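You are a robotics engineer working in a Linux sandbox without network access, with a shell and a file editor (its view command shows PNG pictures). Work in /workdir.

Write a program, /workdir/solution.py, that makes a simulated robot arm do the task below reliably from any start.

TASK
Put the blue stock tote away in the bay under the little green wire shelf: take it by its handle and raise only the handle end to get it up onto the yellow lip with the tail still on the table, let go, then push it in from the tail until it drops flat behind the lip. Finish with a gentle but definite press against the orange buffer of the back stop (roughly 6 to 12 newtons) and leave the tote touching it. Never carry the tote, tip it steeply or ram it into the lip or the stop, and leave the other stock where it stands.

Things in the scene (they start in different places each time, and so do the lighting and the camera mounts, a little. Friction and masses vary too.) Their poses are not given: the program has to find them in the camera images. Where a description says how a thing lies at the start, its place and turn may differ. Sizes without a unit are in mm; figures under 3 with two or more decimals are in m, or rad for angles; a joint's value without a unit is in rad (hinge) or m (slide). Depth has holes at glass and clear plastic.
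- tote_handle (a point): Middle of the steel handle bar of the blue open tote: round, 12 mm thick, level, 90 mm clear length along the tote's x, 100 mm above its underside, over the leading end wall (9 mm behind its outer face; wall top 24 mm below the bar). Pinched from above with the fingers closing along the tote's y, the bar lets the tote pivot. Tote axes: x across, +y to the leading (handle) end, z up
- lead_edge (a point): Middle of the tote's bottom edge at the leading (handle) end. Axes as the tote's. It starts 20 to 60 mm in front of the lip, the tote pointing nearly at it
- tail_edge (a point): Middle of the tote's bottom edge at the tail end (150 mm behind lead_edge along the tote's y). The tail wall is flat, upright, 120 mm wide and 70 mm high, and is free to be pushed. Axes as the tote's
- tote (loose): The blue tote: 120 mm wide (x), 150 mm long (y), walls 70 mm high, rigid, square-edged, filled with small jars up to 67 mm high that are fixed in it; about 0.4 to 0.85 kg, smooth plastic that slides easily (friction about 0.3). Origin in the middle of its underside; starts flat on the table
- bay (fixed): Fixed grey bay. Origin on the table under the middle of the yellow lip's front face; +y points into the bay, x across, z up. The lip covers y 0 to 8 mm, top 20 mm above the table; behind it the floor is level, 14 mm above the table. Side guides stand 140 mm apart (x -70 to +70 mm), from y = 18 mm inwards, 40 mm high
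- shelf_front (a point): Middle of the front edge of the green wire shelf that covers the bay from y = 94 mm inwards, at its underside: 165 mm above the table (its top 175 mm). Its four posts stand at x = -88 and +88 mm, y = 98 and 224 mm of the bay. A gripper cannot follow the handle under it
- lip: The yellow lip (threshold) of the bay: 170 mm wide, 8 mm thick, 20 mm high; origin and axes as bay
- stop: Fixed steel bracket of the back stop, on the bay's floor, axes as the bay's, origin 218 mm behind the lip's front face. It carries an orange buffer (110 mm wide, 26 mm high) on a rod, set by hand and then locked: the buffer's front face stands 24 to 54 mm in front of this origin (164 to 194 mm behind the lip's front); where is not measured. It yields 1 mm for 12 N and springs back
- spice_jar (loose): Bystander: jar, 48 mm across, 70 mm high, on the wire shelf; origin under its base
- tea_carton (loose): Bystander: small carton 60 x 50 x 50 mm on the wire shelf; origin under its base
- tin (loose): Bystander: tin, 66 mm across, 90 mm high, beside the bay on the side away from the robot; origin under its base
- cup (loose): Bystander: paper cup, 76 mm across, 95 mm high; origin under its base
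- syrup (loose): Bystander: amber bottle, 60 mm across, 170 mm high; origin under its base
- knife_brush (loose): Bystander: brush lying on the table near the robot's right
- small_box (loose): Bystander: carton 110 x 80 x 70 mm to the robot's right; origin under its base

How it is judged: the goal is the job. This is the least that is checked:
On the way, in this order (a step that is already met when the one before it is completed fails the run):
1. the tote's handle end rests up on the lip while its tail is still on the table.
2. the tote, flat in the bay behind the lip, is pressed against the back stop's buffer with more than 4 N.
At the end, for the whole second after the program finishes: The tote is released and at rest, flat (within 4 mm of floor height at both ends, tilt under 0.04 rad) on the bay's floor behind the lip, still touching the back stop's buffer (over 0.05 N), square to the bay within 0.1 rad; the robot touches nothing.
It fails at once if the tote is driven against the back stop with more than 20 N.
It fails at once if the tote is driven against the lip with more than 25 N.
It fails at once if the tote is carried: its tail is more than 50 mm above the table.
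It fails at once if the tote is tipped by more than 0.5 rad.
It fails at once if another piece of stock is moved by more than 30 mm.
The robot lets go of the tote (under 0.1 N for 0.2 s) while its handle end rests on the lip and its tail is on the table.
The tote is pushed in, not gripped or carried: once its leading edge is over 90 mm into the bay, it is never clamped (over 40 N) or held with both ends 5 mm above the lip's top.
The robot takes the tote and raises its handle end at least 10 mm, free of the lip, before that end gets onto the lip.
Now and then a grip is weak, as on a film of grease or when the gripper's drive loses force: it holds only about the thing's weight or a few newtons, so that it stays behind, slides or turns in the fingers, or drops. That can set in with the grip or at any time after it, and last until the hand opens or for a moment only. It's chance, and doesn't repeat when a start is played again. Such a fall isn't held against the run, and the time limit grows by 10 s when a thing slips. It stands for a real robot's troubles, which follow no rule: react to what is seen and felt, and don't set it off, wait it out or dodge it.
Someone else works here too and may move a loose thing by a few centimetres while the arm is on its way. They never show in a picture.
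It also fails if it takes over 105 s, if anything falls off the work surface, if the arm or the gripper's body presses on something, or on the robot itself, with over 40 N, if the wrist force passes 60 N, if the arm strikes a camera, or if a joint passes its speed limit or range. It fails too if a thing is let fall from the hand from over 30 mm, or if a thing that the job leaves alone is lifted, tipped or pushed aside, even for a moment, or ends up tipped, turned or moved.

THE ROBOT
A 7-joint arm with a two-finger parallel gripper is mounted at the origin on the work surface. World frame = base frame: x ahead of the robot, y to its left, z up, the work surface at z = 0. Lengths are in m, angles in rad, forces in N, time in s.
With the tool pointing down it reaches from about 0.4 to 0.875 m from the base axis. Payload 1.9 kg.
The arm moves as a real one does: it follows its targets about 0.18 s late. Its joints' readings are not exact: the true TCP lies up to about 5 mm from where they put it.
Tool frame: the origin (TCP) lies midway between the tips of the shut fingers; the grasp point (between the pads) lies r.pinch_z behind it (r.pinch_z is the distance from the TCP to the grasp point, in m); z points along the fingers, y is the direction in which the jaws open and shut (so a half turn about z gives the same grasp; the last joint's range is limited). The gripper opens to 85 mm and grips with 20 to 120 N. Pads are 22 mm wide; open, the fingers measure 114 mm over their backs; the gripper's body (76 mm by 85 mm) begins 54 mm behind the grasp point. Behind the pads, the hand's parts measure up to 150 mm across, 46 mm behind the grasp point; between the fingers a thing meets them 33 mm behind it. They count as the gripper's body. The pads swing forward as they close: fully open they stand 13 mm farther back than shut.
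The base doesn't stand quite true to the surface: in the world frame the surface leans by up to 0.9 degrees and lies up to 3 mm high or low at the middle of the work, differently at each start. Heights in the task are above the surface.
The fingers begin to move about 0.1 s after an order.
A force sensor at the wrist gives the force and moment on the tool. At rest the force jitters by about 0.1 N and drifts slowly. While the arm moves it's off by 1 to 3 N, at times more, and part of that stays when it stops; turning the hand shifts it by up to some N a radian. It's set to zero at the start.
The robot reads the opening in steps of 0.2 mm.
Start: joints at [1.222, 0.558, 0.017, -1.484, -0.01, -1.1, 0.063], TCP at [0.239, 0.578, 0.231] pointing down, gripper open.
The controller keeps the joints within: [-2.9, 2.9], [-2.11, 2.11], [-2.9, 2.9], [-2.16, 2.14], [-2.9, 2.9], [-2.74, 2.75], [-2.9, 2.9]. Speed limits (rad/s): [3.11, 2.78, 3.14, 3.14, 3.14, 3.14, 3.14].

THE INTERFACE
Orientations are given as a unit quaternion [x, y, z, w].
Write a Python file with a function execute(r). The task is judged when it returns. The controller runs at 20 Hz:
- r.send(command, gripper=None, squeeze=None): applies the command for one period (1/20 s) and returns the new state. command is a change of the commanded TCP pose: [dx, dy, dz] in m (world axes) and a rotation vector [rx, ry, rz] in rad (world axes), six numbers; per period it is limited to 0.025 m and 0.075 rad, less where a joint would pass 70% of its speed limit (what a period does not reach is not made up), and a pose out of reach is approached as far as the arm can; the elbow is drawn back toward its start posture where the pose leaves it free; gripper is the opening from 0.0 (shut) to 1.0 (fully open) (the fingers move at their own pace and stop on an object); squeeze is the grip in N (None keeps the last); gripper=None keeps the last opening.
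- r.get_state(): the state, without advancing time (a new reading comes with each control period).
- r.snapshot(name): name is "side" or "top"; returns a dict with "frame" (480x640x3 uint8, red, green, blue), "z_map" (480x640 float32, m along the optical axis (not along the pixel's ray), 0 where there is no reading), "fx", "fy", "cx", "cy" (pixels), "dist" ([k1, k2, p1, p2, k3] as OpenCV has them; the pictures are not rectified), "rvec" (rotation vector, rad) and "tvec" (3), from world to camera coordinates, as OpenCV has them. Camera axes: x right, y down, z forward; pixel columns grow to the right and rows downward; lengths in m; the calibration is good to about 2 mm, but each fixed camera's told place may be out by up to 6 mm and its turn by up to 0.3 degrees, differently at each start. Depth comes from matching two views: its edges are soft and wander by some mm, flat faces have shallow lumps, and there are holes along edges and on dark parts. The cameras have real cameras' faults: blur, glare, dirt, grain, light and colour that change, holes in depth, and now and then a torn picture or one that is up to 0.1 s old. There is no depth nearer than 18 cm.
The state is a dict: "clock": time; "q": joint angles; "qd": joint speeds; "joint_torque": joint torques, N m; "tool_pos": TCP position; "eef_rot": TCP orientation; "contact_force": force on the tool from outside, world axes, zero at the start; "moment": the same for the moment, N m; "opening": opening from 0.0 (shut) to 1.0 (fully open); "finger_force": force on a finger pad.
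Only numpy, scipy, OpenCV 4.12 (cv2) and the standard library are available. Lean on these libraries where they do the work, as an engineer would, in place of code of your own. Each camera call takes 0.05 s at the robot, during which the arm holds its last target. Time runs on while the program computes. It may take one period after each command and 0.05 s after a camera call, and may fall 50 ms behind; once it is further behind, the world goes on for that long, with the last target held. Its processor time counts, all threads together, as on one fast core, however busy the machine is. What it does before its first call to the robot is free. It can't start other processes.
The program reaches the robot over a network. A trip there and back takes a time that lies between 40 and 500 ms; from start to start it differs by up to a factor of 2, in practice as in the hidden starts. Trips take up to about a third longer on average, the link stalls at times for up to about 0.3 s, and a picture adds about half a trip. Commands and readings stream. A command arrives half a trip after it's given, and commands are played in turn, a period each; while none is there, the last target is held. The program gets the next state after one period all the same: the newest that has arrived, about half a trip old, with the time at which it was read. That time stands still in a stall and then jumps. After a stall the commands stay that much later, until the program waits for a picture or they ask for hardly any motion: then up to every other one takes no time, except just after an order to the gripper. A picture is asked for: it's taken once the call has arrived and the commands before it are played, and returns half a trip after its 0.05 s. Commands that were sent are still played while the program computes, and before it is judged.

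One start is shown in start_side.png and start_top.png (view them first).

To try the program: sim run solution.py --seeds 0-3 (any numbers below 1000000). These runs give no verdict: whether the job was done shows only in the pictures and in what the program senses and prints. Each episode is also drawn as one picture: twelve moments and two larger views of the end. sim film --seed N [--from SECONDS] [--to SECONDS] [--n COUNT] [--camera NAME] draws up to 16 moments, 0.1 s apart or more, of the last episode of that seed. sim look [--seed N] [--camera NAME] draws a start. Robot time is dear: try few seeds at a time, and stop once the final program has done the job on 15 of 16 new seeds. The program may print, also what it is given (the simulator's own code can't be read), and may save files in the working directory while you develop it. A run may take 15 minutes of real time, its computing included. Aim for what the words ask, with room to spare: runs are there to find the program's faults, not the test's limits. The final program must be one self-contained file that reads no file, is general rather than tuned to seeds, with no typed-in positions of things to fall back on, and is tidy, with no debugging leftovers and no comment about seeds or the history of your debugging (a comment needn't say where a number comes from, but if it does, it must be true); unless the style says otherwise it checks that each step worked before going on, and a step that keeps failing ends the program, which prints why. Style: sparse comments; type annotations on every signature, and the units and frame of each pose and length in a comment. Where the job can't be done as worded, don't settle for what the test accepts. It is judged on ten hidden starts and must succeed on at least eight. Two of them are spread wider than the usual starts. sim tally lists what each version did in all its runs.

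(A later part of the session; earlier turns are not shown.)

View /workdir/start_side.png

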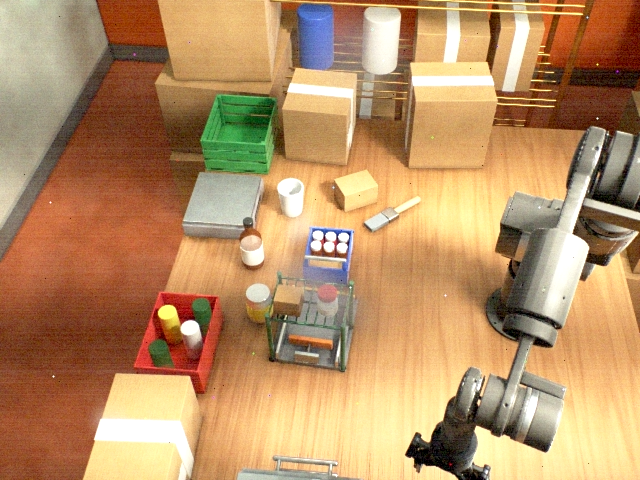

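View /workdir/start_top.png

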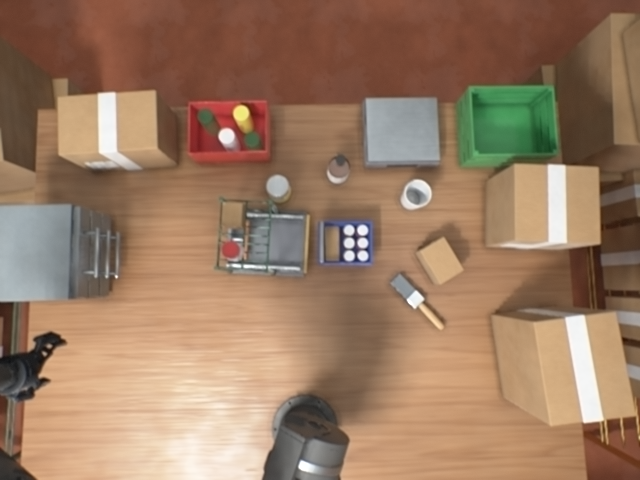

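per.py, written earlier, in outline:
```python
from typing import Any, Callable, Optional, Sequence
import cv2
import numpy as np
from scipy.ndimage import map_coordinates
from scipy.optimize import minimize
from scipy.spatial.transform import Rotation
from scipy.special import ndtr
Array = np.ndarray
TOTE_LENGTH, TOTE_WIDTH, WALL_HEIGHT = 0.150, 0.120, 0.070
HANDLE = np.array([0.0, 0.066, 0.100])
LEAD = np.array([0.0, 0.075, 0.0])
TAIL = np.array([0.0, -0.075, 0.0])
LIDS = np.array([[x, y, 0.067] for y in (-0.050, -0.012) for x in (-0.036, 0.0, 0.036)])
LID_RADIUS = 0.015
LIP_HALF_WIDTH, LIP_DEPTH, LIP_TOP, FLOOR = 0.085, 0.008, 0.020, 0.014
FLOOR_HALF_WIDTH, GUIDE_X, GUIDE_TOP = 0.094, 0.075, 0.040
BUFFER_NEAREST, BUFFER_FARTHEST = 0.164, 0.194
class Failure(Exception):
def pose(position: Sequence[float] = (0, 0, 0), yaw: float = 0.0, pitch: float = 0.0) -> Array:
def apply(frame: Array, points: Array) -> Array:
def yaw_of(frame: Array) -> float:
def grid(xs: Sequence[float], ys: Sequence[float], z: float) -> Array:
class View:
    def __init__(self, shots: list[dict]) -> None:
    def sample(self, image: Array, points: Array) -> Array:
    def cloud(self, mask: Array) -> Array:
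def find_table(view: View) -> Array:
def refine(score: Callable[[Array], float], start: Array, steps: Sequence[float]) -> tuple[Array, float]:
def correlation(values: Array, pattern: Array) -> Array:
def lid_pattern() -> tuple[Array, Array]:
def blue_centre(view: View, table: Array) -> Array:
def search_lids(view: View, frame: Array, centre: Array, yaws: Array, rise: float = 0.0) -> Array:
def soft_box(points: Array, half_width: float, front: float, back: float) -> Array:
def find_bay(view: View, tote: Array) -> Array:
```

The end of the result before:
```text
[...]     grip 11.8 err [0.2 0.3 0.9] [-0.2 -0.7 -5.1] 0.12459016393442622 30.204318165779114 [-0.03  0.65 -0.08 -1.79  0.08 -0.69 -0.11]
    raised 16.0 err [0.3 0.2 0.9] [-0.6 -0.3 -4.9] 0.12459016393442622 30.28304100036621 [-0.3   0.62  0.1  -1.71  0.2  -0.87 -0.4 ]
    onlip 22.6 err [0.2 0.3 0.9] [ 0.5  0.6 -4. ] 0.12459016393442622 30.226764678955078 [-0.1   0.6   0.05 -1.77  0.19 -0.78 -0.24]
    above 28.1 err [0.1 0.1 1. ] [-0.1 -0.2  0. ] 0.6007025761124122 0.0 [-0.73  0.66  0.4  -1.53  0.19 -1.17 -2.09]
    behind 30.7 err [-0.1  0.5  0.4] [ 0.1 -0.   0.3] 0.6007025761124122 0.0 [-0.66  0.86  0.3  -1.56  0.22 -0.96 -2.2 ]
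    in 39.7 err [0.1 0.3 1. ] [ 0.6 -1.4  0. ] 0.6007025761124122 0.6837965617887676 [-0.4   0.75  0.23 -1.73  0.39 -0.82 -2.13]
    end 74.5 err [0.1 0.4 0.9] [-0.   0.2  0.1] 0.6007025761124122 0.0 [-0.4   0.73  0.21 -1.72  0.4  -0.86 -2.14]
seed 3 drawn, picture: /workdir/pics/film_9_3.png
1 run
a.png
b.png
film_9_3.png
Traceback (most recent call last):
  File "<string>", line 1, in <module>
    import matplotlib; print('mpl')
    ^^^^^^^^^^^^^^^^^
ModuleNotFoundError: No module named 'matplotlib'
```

```bash
cd /workdir; cat > v5.py <<'E'
import pickle,numpy as np,cv2
from per import *
LOG,IM,bay=pickle.load(open('data/exp.pkl','rb'));B=np.linalg.inv(bay)
last=max(i for i,l in enumerate(LOG) if l[0]=='press')
for i,(t,g,s) in enumerate(LOG):
    k={'travel':0,'round':0,'press':40 if i<last-40 else 2,'back':3,'push':4}.get(t,6)
    if k and i%k==0: print(t,round(s['clock'],2),(apply(B,g)[1:]*1e3).round(2),(apply(B,s['tool_pos'])[1:]*1e3).round(2),(s['contact_force']@bay[:3,:3]).round(1),round(s['opening'],3),round(s['finger_force'],1))
o=[]
for n,d in IM.items():
    o.append(cv2.resize(np.vstack([d['top']['frame'][130:330,230:470],d['side']['frame'][130:370,200:440]]),None,fx=2,fy=2,interpolation=cv2.INTER_CUBIC))
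cv2.imwrite('pics/a.png',np.vstack([np.hstack(o[:4]),np.hstack(o[4:])])[...,::-1])
E
python3 v5.py
```

View /workdir/pics/a.png

View /workdir/pics/film_9_3.png

```text
down 7.94 [-50.89 122.04] [-50.43 125.84] [ 0.  -0.4 -0. ] 0.701 0.0
down 8.22 [-50.89 112.81] [-50.63 124.5 ] [-0.1 -0.5 -0.2] 0.701 0.0
down 8.54 [-50.89 101.02] [-50.65 117.92] [ 0.2 -0.6 -0.1] 0.701 0.0
down 8.84 [-50.89  90.52] [-50.62 104.04] [-0.3 -0.3 -0.3] 0.701 0.0
down 9.14 [-50.89  85.13] [-50.6   93.07] [ 0.1 -0.6 -0.1] 0.701 0.0
down 9.45 [-50.89  85.  ] [-50.59  86.58] [-0.2 -0.6 -0. ] 0.701 0.0
close 9.73 [-50.89  85.  ] [-50.59  85.56] [ 0.  -0.5  0.1] 0.701 0.0
close 10.03 [-50.89  85.  ] [-50.58  84.83] [-0.  -0.3 -0.3] 0.619 0.0
close 10.33 [-50.89  85.  ] [-50.3   84.33] [-0.6  1.4  0.2] 0.125 30.6
close 10.65 [-50.89  85.  ] [-50.73  85.45] [-0.5 -1.  -5.4] 0.125 30.2
close 10.95 [-50.89  85.  ] [-50.6   85.84] [-0.4 -1.  -5.3] 0.125 30.2
close 11.82 [-50.89  85.  ] [-50.6   85.93] [-0.3 -0.7 -5.1] 0.125 30.2
raise 12.16 [-52.82  88.13] [-50.5  85.9] [-0.4 -0.4 -4.9] 0.125 30.2
raise 12.44 [-57.7   95.42] [-53.66  88.1 ] [ 0.3 -0.6 -4.8] 0.125 30.2
raise 12.75 [-64.02 103.76] [-56.49  93.39] [ 0.1 -1.  -5.1] 0.125 30.2
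raise 13.03 [-69.72 110.42] [-62.58 102.41] [-0.4 -0.7 -5.1] 0.125 30.2
raise 13.33 [-72.21 113.12] [-68.56 109.83] [-0.7 -1.  -5.3] 0.125 30.2
align 13.65 [-72.14 113.12] [-71.94 113.67] [-0.1 -0.8 -6. ] 0.125 30.2
align 13.95 [-71.99 113.12] [-71.33 114.61] [-0.6 -0.6 -5.9] 0.125 30.2
align 14.26 [-71.88 113.12] [-70.13 116.61] [-0.4 -0.5 -6.3] 0.125 30.1
align 14.57 [-71.84 113.12] [-71.19 114.49] [-0.8 -0.2 -5.1] 0.125 30.3
align 14.86 [-71.84 113.12] [-71.52 114.1 ] [-0.7 -0.7 -5.2] 0.125 30.3
align 15.14 [-71.84 113.12] [-71.61 114.05] [-0.8 -0.3 -5. ] 0.125 30.3
drag 16.03 [-71.78 113.12] [-71.69 114.02] [-0.7 -0.2 -4.8] 0.125 30.3
drag 16.31 [-69.15 113.12] [-71.87 114.02] [-0.3  0.5 -4.2] 0.125 30.3
drag 16.64 [-63.23 113.12] [-70.25 114.03] [-0.5 -0.9 -5.7] 0.125 30.1
drag 16.93 [-54.88 113.12] [-65. 114.] [-0.3 -0.4 -5.6] 0.125 30.1
drag 17.23 [-44.96 113.12] [-56.25 113.4 ] [ 0.3 -1.2 -6. ] 0.125 30.1
drag 17.52 [-34.32 113.12] [-46.97 114.07] [ 0.1 -0.9 -6.3] 0.125 30.1
drag 17.83 [-23.83 113.12] [-35.83 114.06] [-0.1 -0.6 -5.8] 0.125 30.1
drag 18.13 [-14.34 113.12] [-25.27 114.06] [ 0.2 -1.4 -5.5] 0.125 30.1
drag 18.43 [ -6.71 113.12] [-15.58 114.06] [-0.  -0.9 -5.6] 0.125 30.1
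drag 18.73 [ -1.79 113.12] [ -7.61 114.05] [ 0.2 -0.8 -6. ] 0.125 30.1
drag 19.03 [ -0.38 113.12] [ -2.2  114.05] [-0.  -1.  -5.6] 0.125 30.1
drag 19.32 [ -0.38 113.12] [ -0.21 114.05] [ 0.1 -1.1 -5.6] 0.125 30.1
lower 19.63 [ -0.28 113.02] [ -0.12 114.07] [ 0.2 -1.  -5.7] 0.125 30.1
lower 19.93 [  0.42 112.27] [  0.   114.09] [ 0.  -1.  -5.6] 0.125 30.1
lower 20.23 [  1.57 111.03] [  1.25 114.07] [-0.4 -0.9 -5.8] 0.125 30.1
lower 20.53 [  2.91 109.54] [  2.87 113.13] [ 0.1  0.5 -4.5] 0.125 30.2
lower 20.83 [  4.19 108.08] [  3.21 112.28] [-0.2  0.2 -5.1] 0.125 30.2
lower 21.13 [  5.18 106.94] [  4.39 109.52] [ 0.3  0.7 -4. ] 0.125 30.2
lower 21.43 [  5.65 106.39] [  5.38 108.1 ] [ 0.3  0.7 -4. ] 0.125 30.2
lower 21.74 [  5.66 106.38] [  5.93 107.38] [ 0.4  0.5 -3.9] 0.125 30.2
lower 22.64 [  5.66 106.38] [  5.9  107.31] [ 0.4  0.6 -4. ] 0.125 30.2
open 22.96 [  5.66 106.38] [  5.88 107.35] [ 0.3 -0.3  0.3] 0.209 0.0
open 23.26 [  5.66 106.38] [  5.87 107.35] [ 0.3 -0.4  0.1] 0.601 0.0
open 23.55 [  5.66 106.38] [  5.86 107.35] [ 0.5 -0.3  0. ] 0.601 0.0
push 30.83 [-159.   22.] [-159.7    22.53] [-0.2  0.1  0.4] 0.601 0.0
push 31.02 [-155.   22.] [-160.15   22.65] [-0.2 -0.1  0.3] 0.601 0.0
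push 31.22 [-151.   22.] [-158.47   22.63] [-0.2  0.2  0.2] 0.601 0.0
push 31.44 [-147.   22.] [-154.69   22.68] [ 0.2 -0.1  0.1] 0.601 0.0
push 31.62 [-143.   22.] [-150.4    21.69] [-0.1  0.1 -0. ] 0.601 0.0
push 31.84 [-139.   22.] [-146.03   22.86] [ 0.  -0.1 -0.2] 0.601 0.0
push 32.04 [-135.   22.] [-141.95   22.94] [-0.2 -0.2  0.1] 0.601 0.0
push 32.23 [-131.   22.] [-138.24   22.92] [-0.1 -0.1 -0. ] 0.601 0.0
push 32.43 [-127.   22.] [-134.06   22.93] [-0.2 -0.1  0.1] 0.601 0.0
push 32.63 [-123.   22.] [-130.98   22.93] [ 0.2 -3.   0.3] 0.601 1.4
push 32.83 [-119.   22.] [-126.6    22.91] [-0.2 -2.6  0.3] 0.601 1.3
push 33.04 [-115.   22.] [-122.01   22.9 ] [ 0.  -2.8 -0.2] 0.601 1.4
push 33.23 [-111.   22.] [-118.1    22.89] [-0.  -2.8 -0.7] 0.601 1.4
push 33.44 [-107.   22.] [-113.91   22.88] [ 0.  -3.  -1.2] 0.601 1.4
push 33.63 [-103.   22.] [-110.06   22.88] [-0.1 -2.5 -1.6] 0.601 1.5
push 33.83 [-99.    22.53] [-106.07   22.88] [-0.  -2.5 -1.4] 0.601 1.5
push 34.03 [-95.    24.67] [-102.09   22.9 ] [-0.1 -3.1 -1.5] 0.601 1.6
push 34.23 [-91.   26.8] [-98.24  23.74] [ 0.1 -3.1 -1.3] 0.601 1.6
push 34.42 [-87.    28.93] [-94.44  25.87] [-0.2 -3.  -1.3] 0.601 1.6
push 34.62 [-83.    31.07] [-90.25  28.07] [-0.  -3.1 -0.7] 0.601 1.6
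push 34.83 [-79.   33.2] [-86.07  30.27] [-0.1 -3.  -0.2] 0.601 1.6
push 35.04 [-75.    35.33] [-81.89  32.49] [-0.3 -2.9  0. ] 0.601 1.5
push 35.23 [-71.    37.47] [-78.21  34.44] [-0.1 -3.4  0.7] 0.601 1.5
push 35.43 [-67.   39.6] [-74.02  36.67] [-0.1 -3.1  1.4] 0.601 1.5
push 35.62 [-63.    41.73] [-69.33  38.67] [-0.1 -0.3  0.2] 0.601 0.0
push 35.83 [-59.    43.87] [-66.16  40.69] [ 0.1 -1.2 -0.2] 0.601 0.6
push 36.03 [-55.  46.] [-62.07  42.99] [-0.  -1.1 -0.4] 0.601 0.6
push 36.23 [-51.  46.] [-58.25  45.05] [-0.1 -1.2 -0.4] 0.601 0.6
push 36.43 [-47.  46.] [-54.12  46.82] [-0.3 -1.4 -0.4] 0.601 0.7
push 36.62 [-43.  46.] [-50.41  46.88] [-0.5 -1.3 -0.3] 0.601 0.7
push 36.83 [-39.  46.] [-46.06  46.87] [-0.5 -1.4 -0.4] 0.601 0.7
push 37.02 [-35.  46.] [-42.23  46.91] [-0.  -1.4 -0.5] 0.601 0.7
push 37.23 [-31.  46.] [-38.07  46.92] [-0.2 -1.2 -0.7] 0.601 0.7
push 37.42 [-27.  46.] [-34.23  46.92] [ 0.1 -1.8 -0.4] 0.601 0.7
push 37.62 [-23.  46.] [-30.23  46.93] [ 0.1 -1.6 -0.8] 0.601 0.7
push 37.84 [-19.  46.] [-25.9   46.92] [-0.2 -1.7 -0.4] 0.601 0.7
push 38.02 [-15.  46.] [-22.23  46.92] [-0.  -1.8 -0.4] 0.601 0.8
push 38.21 [-11.  46.] [-18.56  46.92] [ 0.2 -1.8 -0.6] 0.601 0.8
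push 38.41 [-7. 46.] [-14.56  46.93] [-0.3 -1.4 -0.5] 0.601 0.8
push 38.64 [-6. 46.] [-9.89 46.92] [-0.  -1.9 -0.4] 0.601 0.8
push 38.82 [-6. 46.] [-6.56 46.95] [-0.3 -1.4 -0.6] 0.601 0.7
push 39.04 [-6. 46.] [-5.72 46.97] [-0.  -1.5 -0.2] 0.601 0.7
press 41.19 [-4.5 46. ] [-4.71 46.89] [ 0.4 -1.7  0.5] 0.601 0.8
press 43.23 [-2.5 46. ] [-2.55 46.93] [ 0.1 -1.7  0.1] 0.601 0.8
press 45.23 [-0.5 46. ] [-0.51 46.88] [-0.6 -1.8 -0.1] 0.601 0.8
press 47.22 [ 1.5 46. ] [ 1.58 46.73] [ 0.6 -1.6  0.7] 0.601 0.8
press 49.23 [ 3.5 46. ] [ 2.99 47.07] [ 0.8 -1.6  0.8] 0.601 0.8
press 51.21 [ 5.5 46. ] [ 5.33 46.49] [ 0.6 -1.7  1. ] 0.601 0.9
press 53.22 [ 7.5 46. ] [ 7.38 46.67] [ 0.6 -2.1  0.7] 0.601 1.0
press 55.22 [ 9.5 46. ] [ 9.39 46.8 ] [ 0.1 -2.4  1.1] 0.601 1.1
press 57.22 [11.5 46. ] [11.45 47.06] [ 0.1 -2.3  1.1] 0.601 1.1
press 59.23 [13.5 46. ] [13.69 46.75] [ 0.1 -2.2  1.1] 0.601 1.1
press 61.21 [15.5 46. ] [15.68 46.92] [-0.2 -1.8 -0.5] 0.601 0.9
press 63.22 [17.5 46. ] [17.38 47.07] [-0.4 -2.4  0.5] 0.601 1.3
press 65.03 [19.3 46. ] [19.23 46.73] [-0.  -2.3  1.3] 0.601 1.2
press 65.12 [19.4 46. ] [19.32 46.73] [-0.1 -2.3  1.4] 0.601 1.2
press 65.22 [19.5 46. ] [19.4  46.73] [-0.  -2.3  1.3] 0.601 1.2
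press 65.26 [19.6 46. ] [19.44 46.73] [-0.1 -2.3  1.3] 0.601 1.2
press 65.42 [19.7 46. ] [19.58 46.73] [-0.1 -2.3  1.2] 0.601 1.2
press 65.53 [19.8 46. ] [19.68 46.73] [-0.2 -2.2  1.1] 0.601 1.2
press 65.63 [19.9 46. ] [19.76 46.72] [-0.4 -2.1  1.2] 0.601 1.1
press 65.73 [20. 46.] [20.05 46.73] [-0.5 -1.8 -0.1] 0.601 1.0
press 65.83 [20.1 46. ] [20.11 46.79] [-0.7 -2.4 -0.6] 0.601 1.2
press 65.92 [20.2 46. ] [20.1  47.13] [-0.4 -2.2 -0.8] 0.601 1.1
press 66.03 [20.3 46. ] [20.13 47.28] [ 0.2 -2.8 -0.6] 0.601 1.3
press 66.12 [20.4 46. ] [20.37 47.1 ] [ 0.7 -2.6  1.3] 0.601 1.4
press 66.23 [20.5 46. ] [20.4 47.1] [ 0.7 -3.3  1.4] 0.601 1.7
press 66.33 [20.6 46. ] [20.44 47.1 ] [ 0.4 -3.6  1.6] 0.601 1.9
press 66.43 [20.7 46. ] [20.52 47.1 ] [-0.  -4.   1.7] 0.601 2.1
press 66.53 [20.8 46. ] [20.57 47.1 ] [-0.1 -4.4  1.9] 0.601 2.3
press 66.62 [20.9 46. ] [20.64 47.09] [-0.3 -5.1  2.1] 0.601 2.6
press 66.72 [21. 46.] [20.7  47.09] [-0.4 -5.5  2. ] 0.601 2.8
press 66.83 [21.1 46. ] [20.74 47.09] [-0.4 -6.   2.1] 0.601 3.0
press 66.91 [21.2 46. ] [20.77 47.09] [-0.3 -6.1  2.2] 0.601 3.2
hold 67.03 [21.25 46.  ] [20.82 47.09] [-0.4 -6.5  2.3] 0.601 3.4
hold 67.33 [21.25 46.  ] [20.92 47.07] [-1.1 -7.3  3. ] 0.601 3.7
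hold 67.46 [21.25 46.  ] [20.92 47.07] [-1.  -7.5  2.9] 0.601 3.8
hold 67.92 [21.25 46.  ] [20.92 47.07] [-1.1 -7.5  2.8] 0.601 3.8
hold 68.22 [21.25 46.  ] [20.93 47.07] [-1.  -7.6  2.9] 0.601 3.9
back 68.52 [21.2 46. ] [20.93 47.07] [-1.1 -7.7  3. ] 0.601 3.9
back 68.67 [21.05 46.  ] [20.94 47.07] [-1.  -7.7  2.9] 0.601 3.9
back 68.8 [20.9 46. ] [20.94 47.07] [-1.  -7.7  2.9] 0.601 3.9
back 68.97 [20.75 46.  ] [20.94 47.07] [-1.  -7.6  2.9] 0.601 3.9
back 69.12 [20.6 46. ] [20.94 47.07] [-1.  -7.7  3. ] 0.601 3.9
back 69.28 [20.45 46.  ] [20.94 47.07] [-0.9 -7.7  3. ] 0.601 3.9
back 69.42 [20.3 46. ] [20.94 47.07] [-0.9 -7.6  2.9] 0.601 3.9
back 69.58 [20.15 46.  ] [20.94 47.07] [-0.9 -7.7  3. ] 0.601 3.9
back 69.72 [20. 46.] [20.94 47.07] [-0.9 -7.7  2.9] 0.601 3.9
back 69.85 [19.85 46.  ] [20.94 47.07] [-1.  -7.6  2.9] 0.601 3.9
back 70.03 [19.7 46. ] [20.94 47.07] [-0.8 -7.7  2.8] 0.601 3.9
back 70.17 [19.55 46.  ] [20.94 47.07] [-1.  -7.7  2.9] 0.601 3.9
back 70.33 [19.4 46. ] [20.94 47.07] [-0.8 -7.8  2.9] 0.601 3.9
back 70.46 [19.25 46.  ] [20.94 47.07] [-0.9 -7.6  2.9] 0.601 3.9
back 70.62 [19.1 46. ] [20.94 47.07] [-0.9 -7.7  2.9] 0.601 3.9
back 70.78 [18.95 46.  ] [20.94 47.07] [-0.9 -7.8  2.9] 0.601 3.9
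back 70.92 [18.8 46. ] [20.95 47.07] [-1.  -7.8  2.9] 0.601 3.9
back 71.06 [18.65 46.  ] [20.94 47.07] [-0.9 -7.8  2.8] 0.601 3.9
back 71.22 [18.5 46. ] [20.94 47.07] [-0.9 -7.8  2.9] 0.601 3.9
back 71.38 [18.35 46.  ] [20.94 47.07] [-0.9 -7.8  2.9] 0.601 3.9
back 71.53 [18.2 46. ] [20.94 47.07] [-1.  -7.7  2.8] 0.601 3.9
back 71.65 [18.05 46.  ] [20.94 47.07] [-0.9 -7.7  2.8] 0.601 3.9
back 71.79 [17.9 46. ] [20.94 47.07] [-0.8 -7.8  2.8] 0.601 3.9
back 71.98 [17.75 46.  ] [20.94 47.07] [-1.  -7.7  2.9] 0.601 3.9
back 72.13 [17.6 46. ] [20.95 47.07] [-1.  -7.8  2.9] 0.601 3.9
back 72.28 [17.45 46.  ] [20.93 47.07] [-0.9 -7.7  2.9] 0.601 3.9
back 72.43 [17.3 46. ] [20.94 47.07] [-1.  -7.8  3. ] 0.601 3.9
back 72.58 [16.41 46.39] [20.94 47.07] [-0.9 -7.8  2.9] 0.601 3.9
back 72.72 [12.56 48.19] [20.94 47.07] [-0.9 -7.7  2.9] 0.601 3.9
back 72.88 [ 6.69 50.93] [20.94 47.07] [-0.9 -7.8  2.9] 0.601 3.9
back 73.02 [1.000e-02 5.405e+01] [20.58 47.27] [ 1.6 -3.3 -0.5] 0.601 1.6
back 73.17 [-6.27 56.98] [17.43 49.23] [-0.7  0.2 -0. ] 0.601 0.0
back 73.33 [-10.93  59.15] [ 7.24 53.41] [ 0.3 -0.7  0.3] 0.601 0.0
back 73.47 [-12.75  60.  ] [-2.35 56.74] [ 0.1 -0.2 -0.1] 0.601 0.0
back 73.61 [-12.75  60.  ] [-7.98 59.01] [0.2 0.3 0.5] 0.601 0.0
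back 73.78 [-12.75  60.  ] [-11.76  60.61] [0.  0.1 0.1] 0.601 0.0
back 74.53 [-12.75  60.  ] [-12.36  60.87] [-0.   0.2  0.1] 0.601 0.0
```

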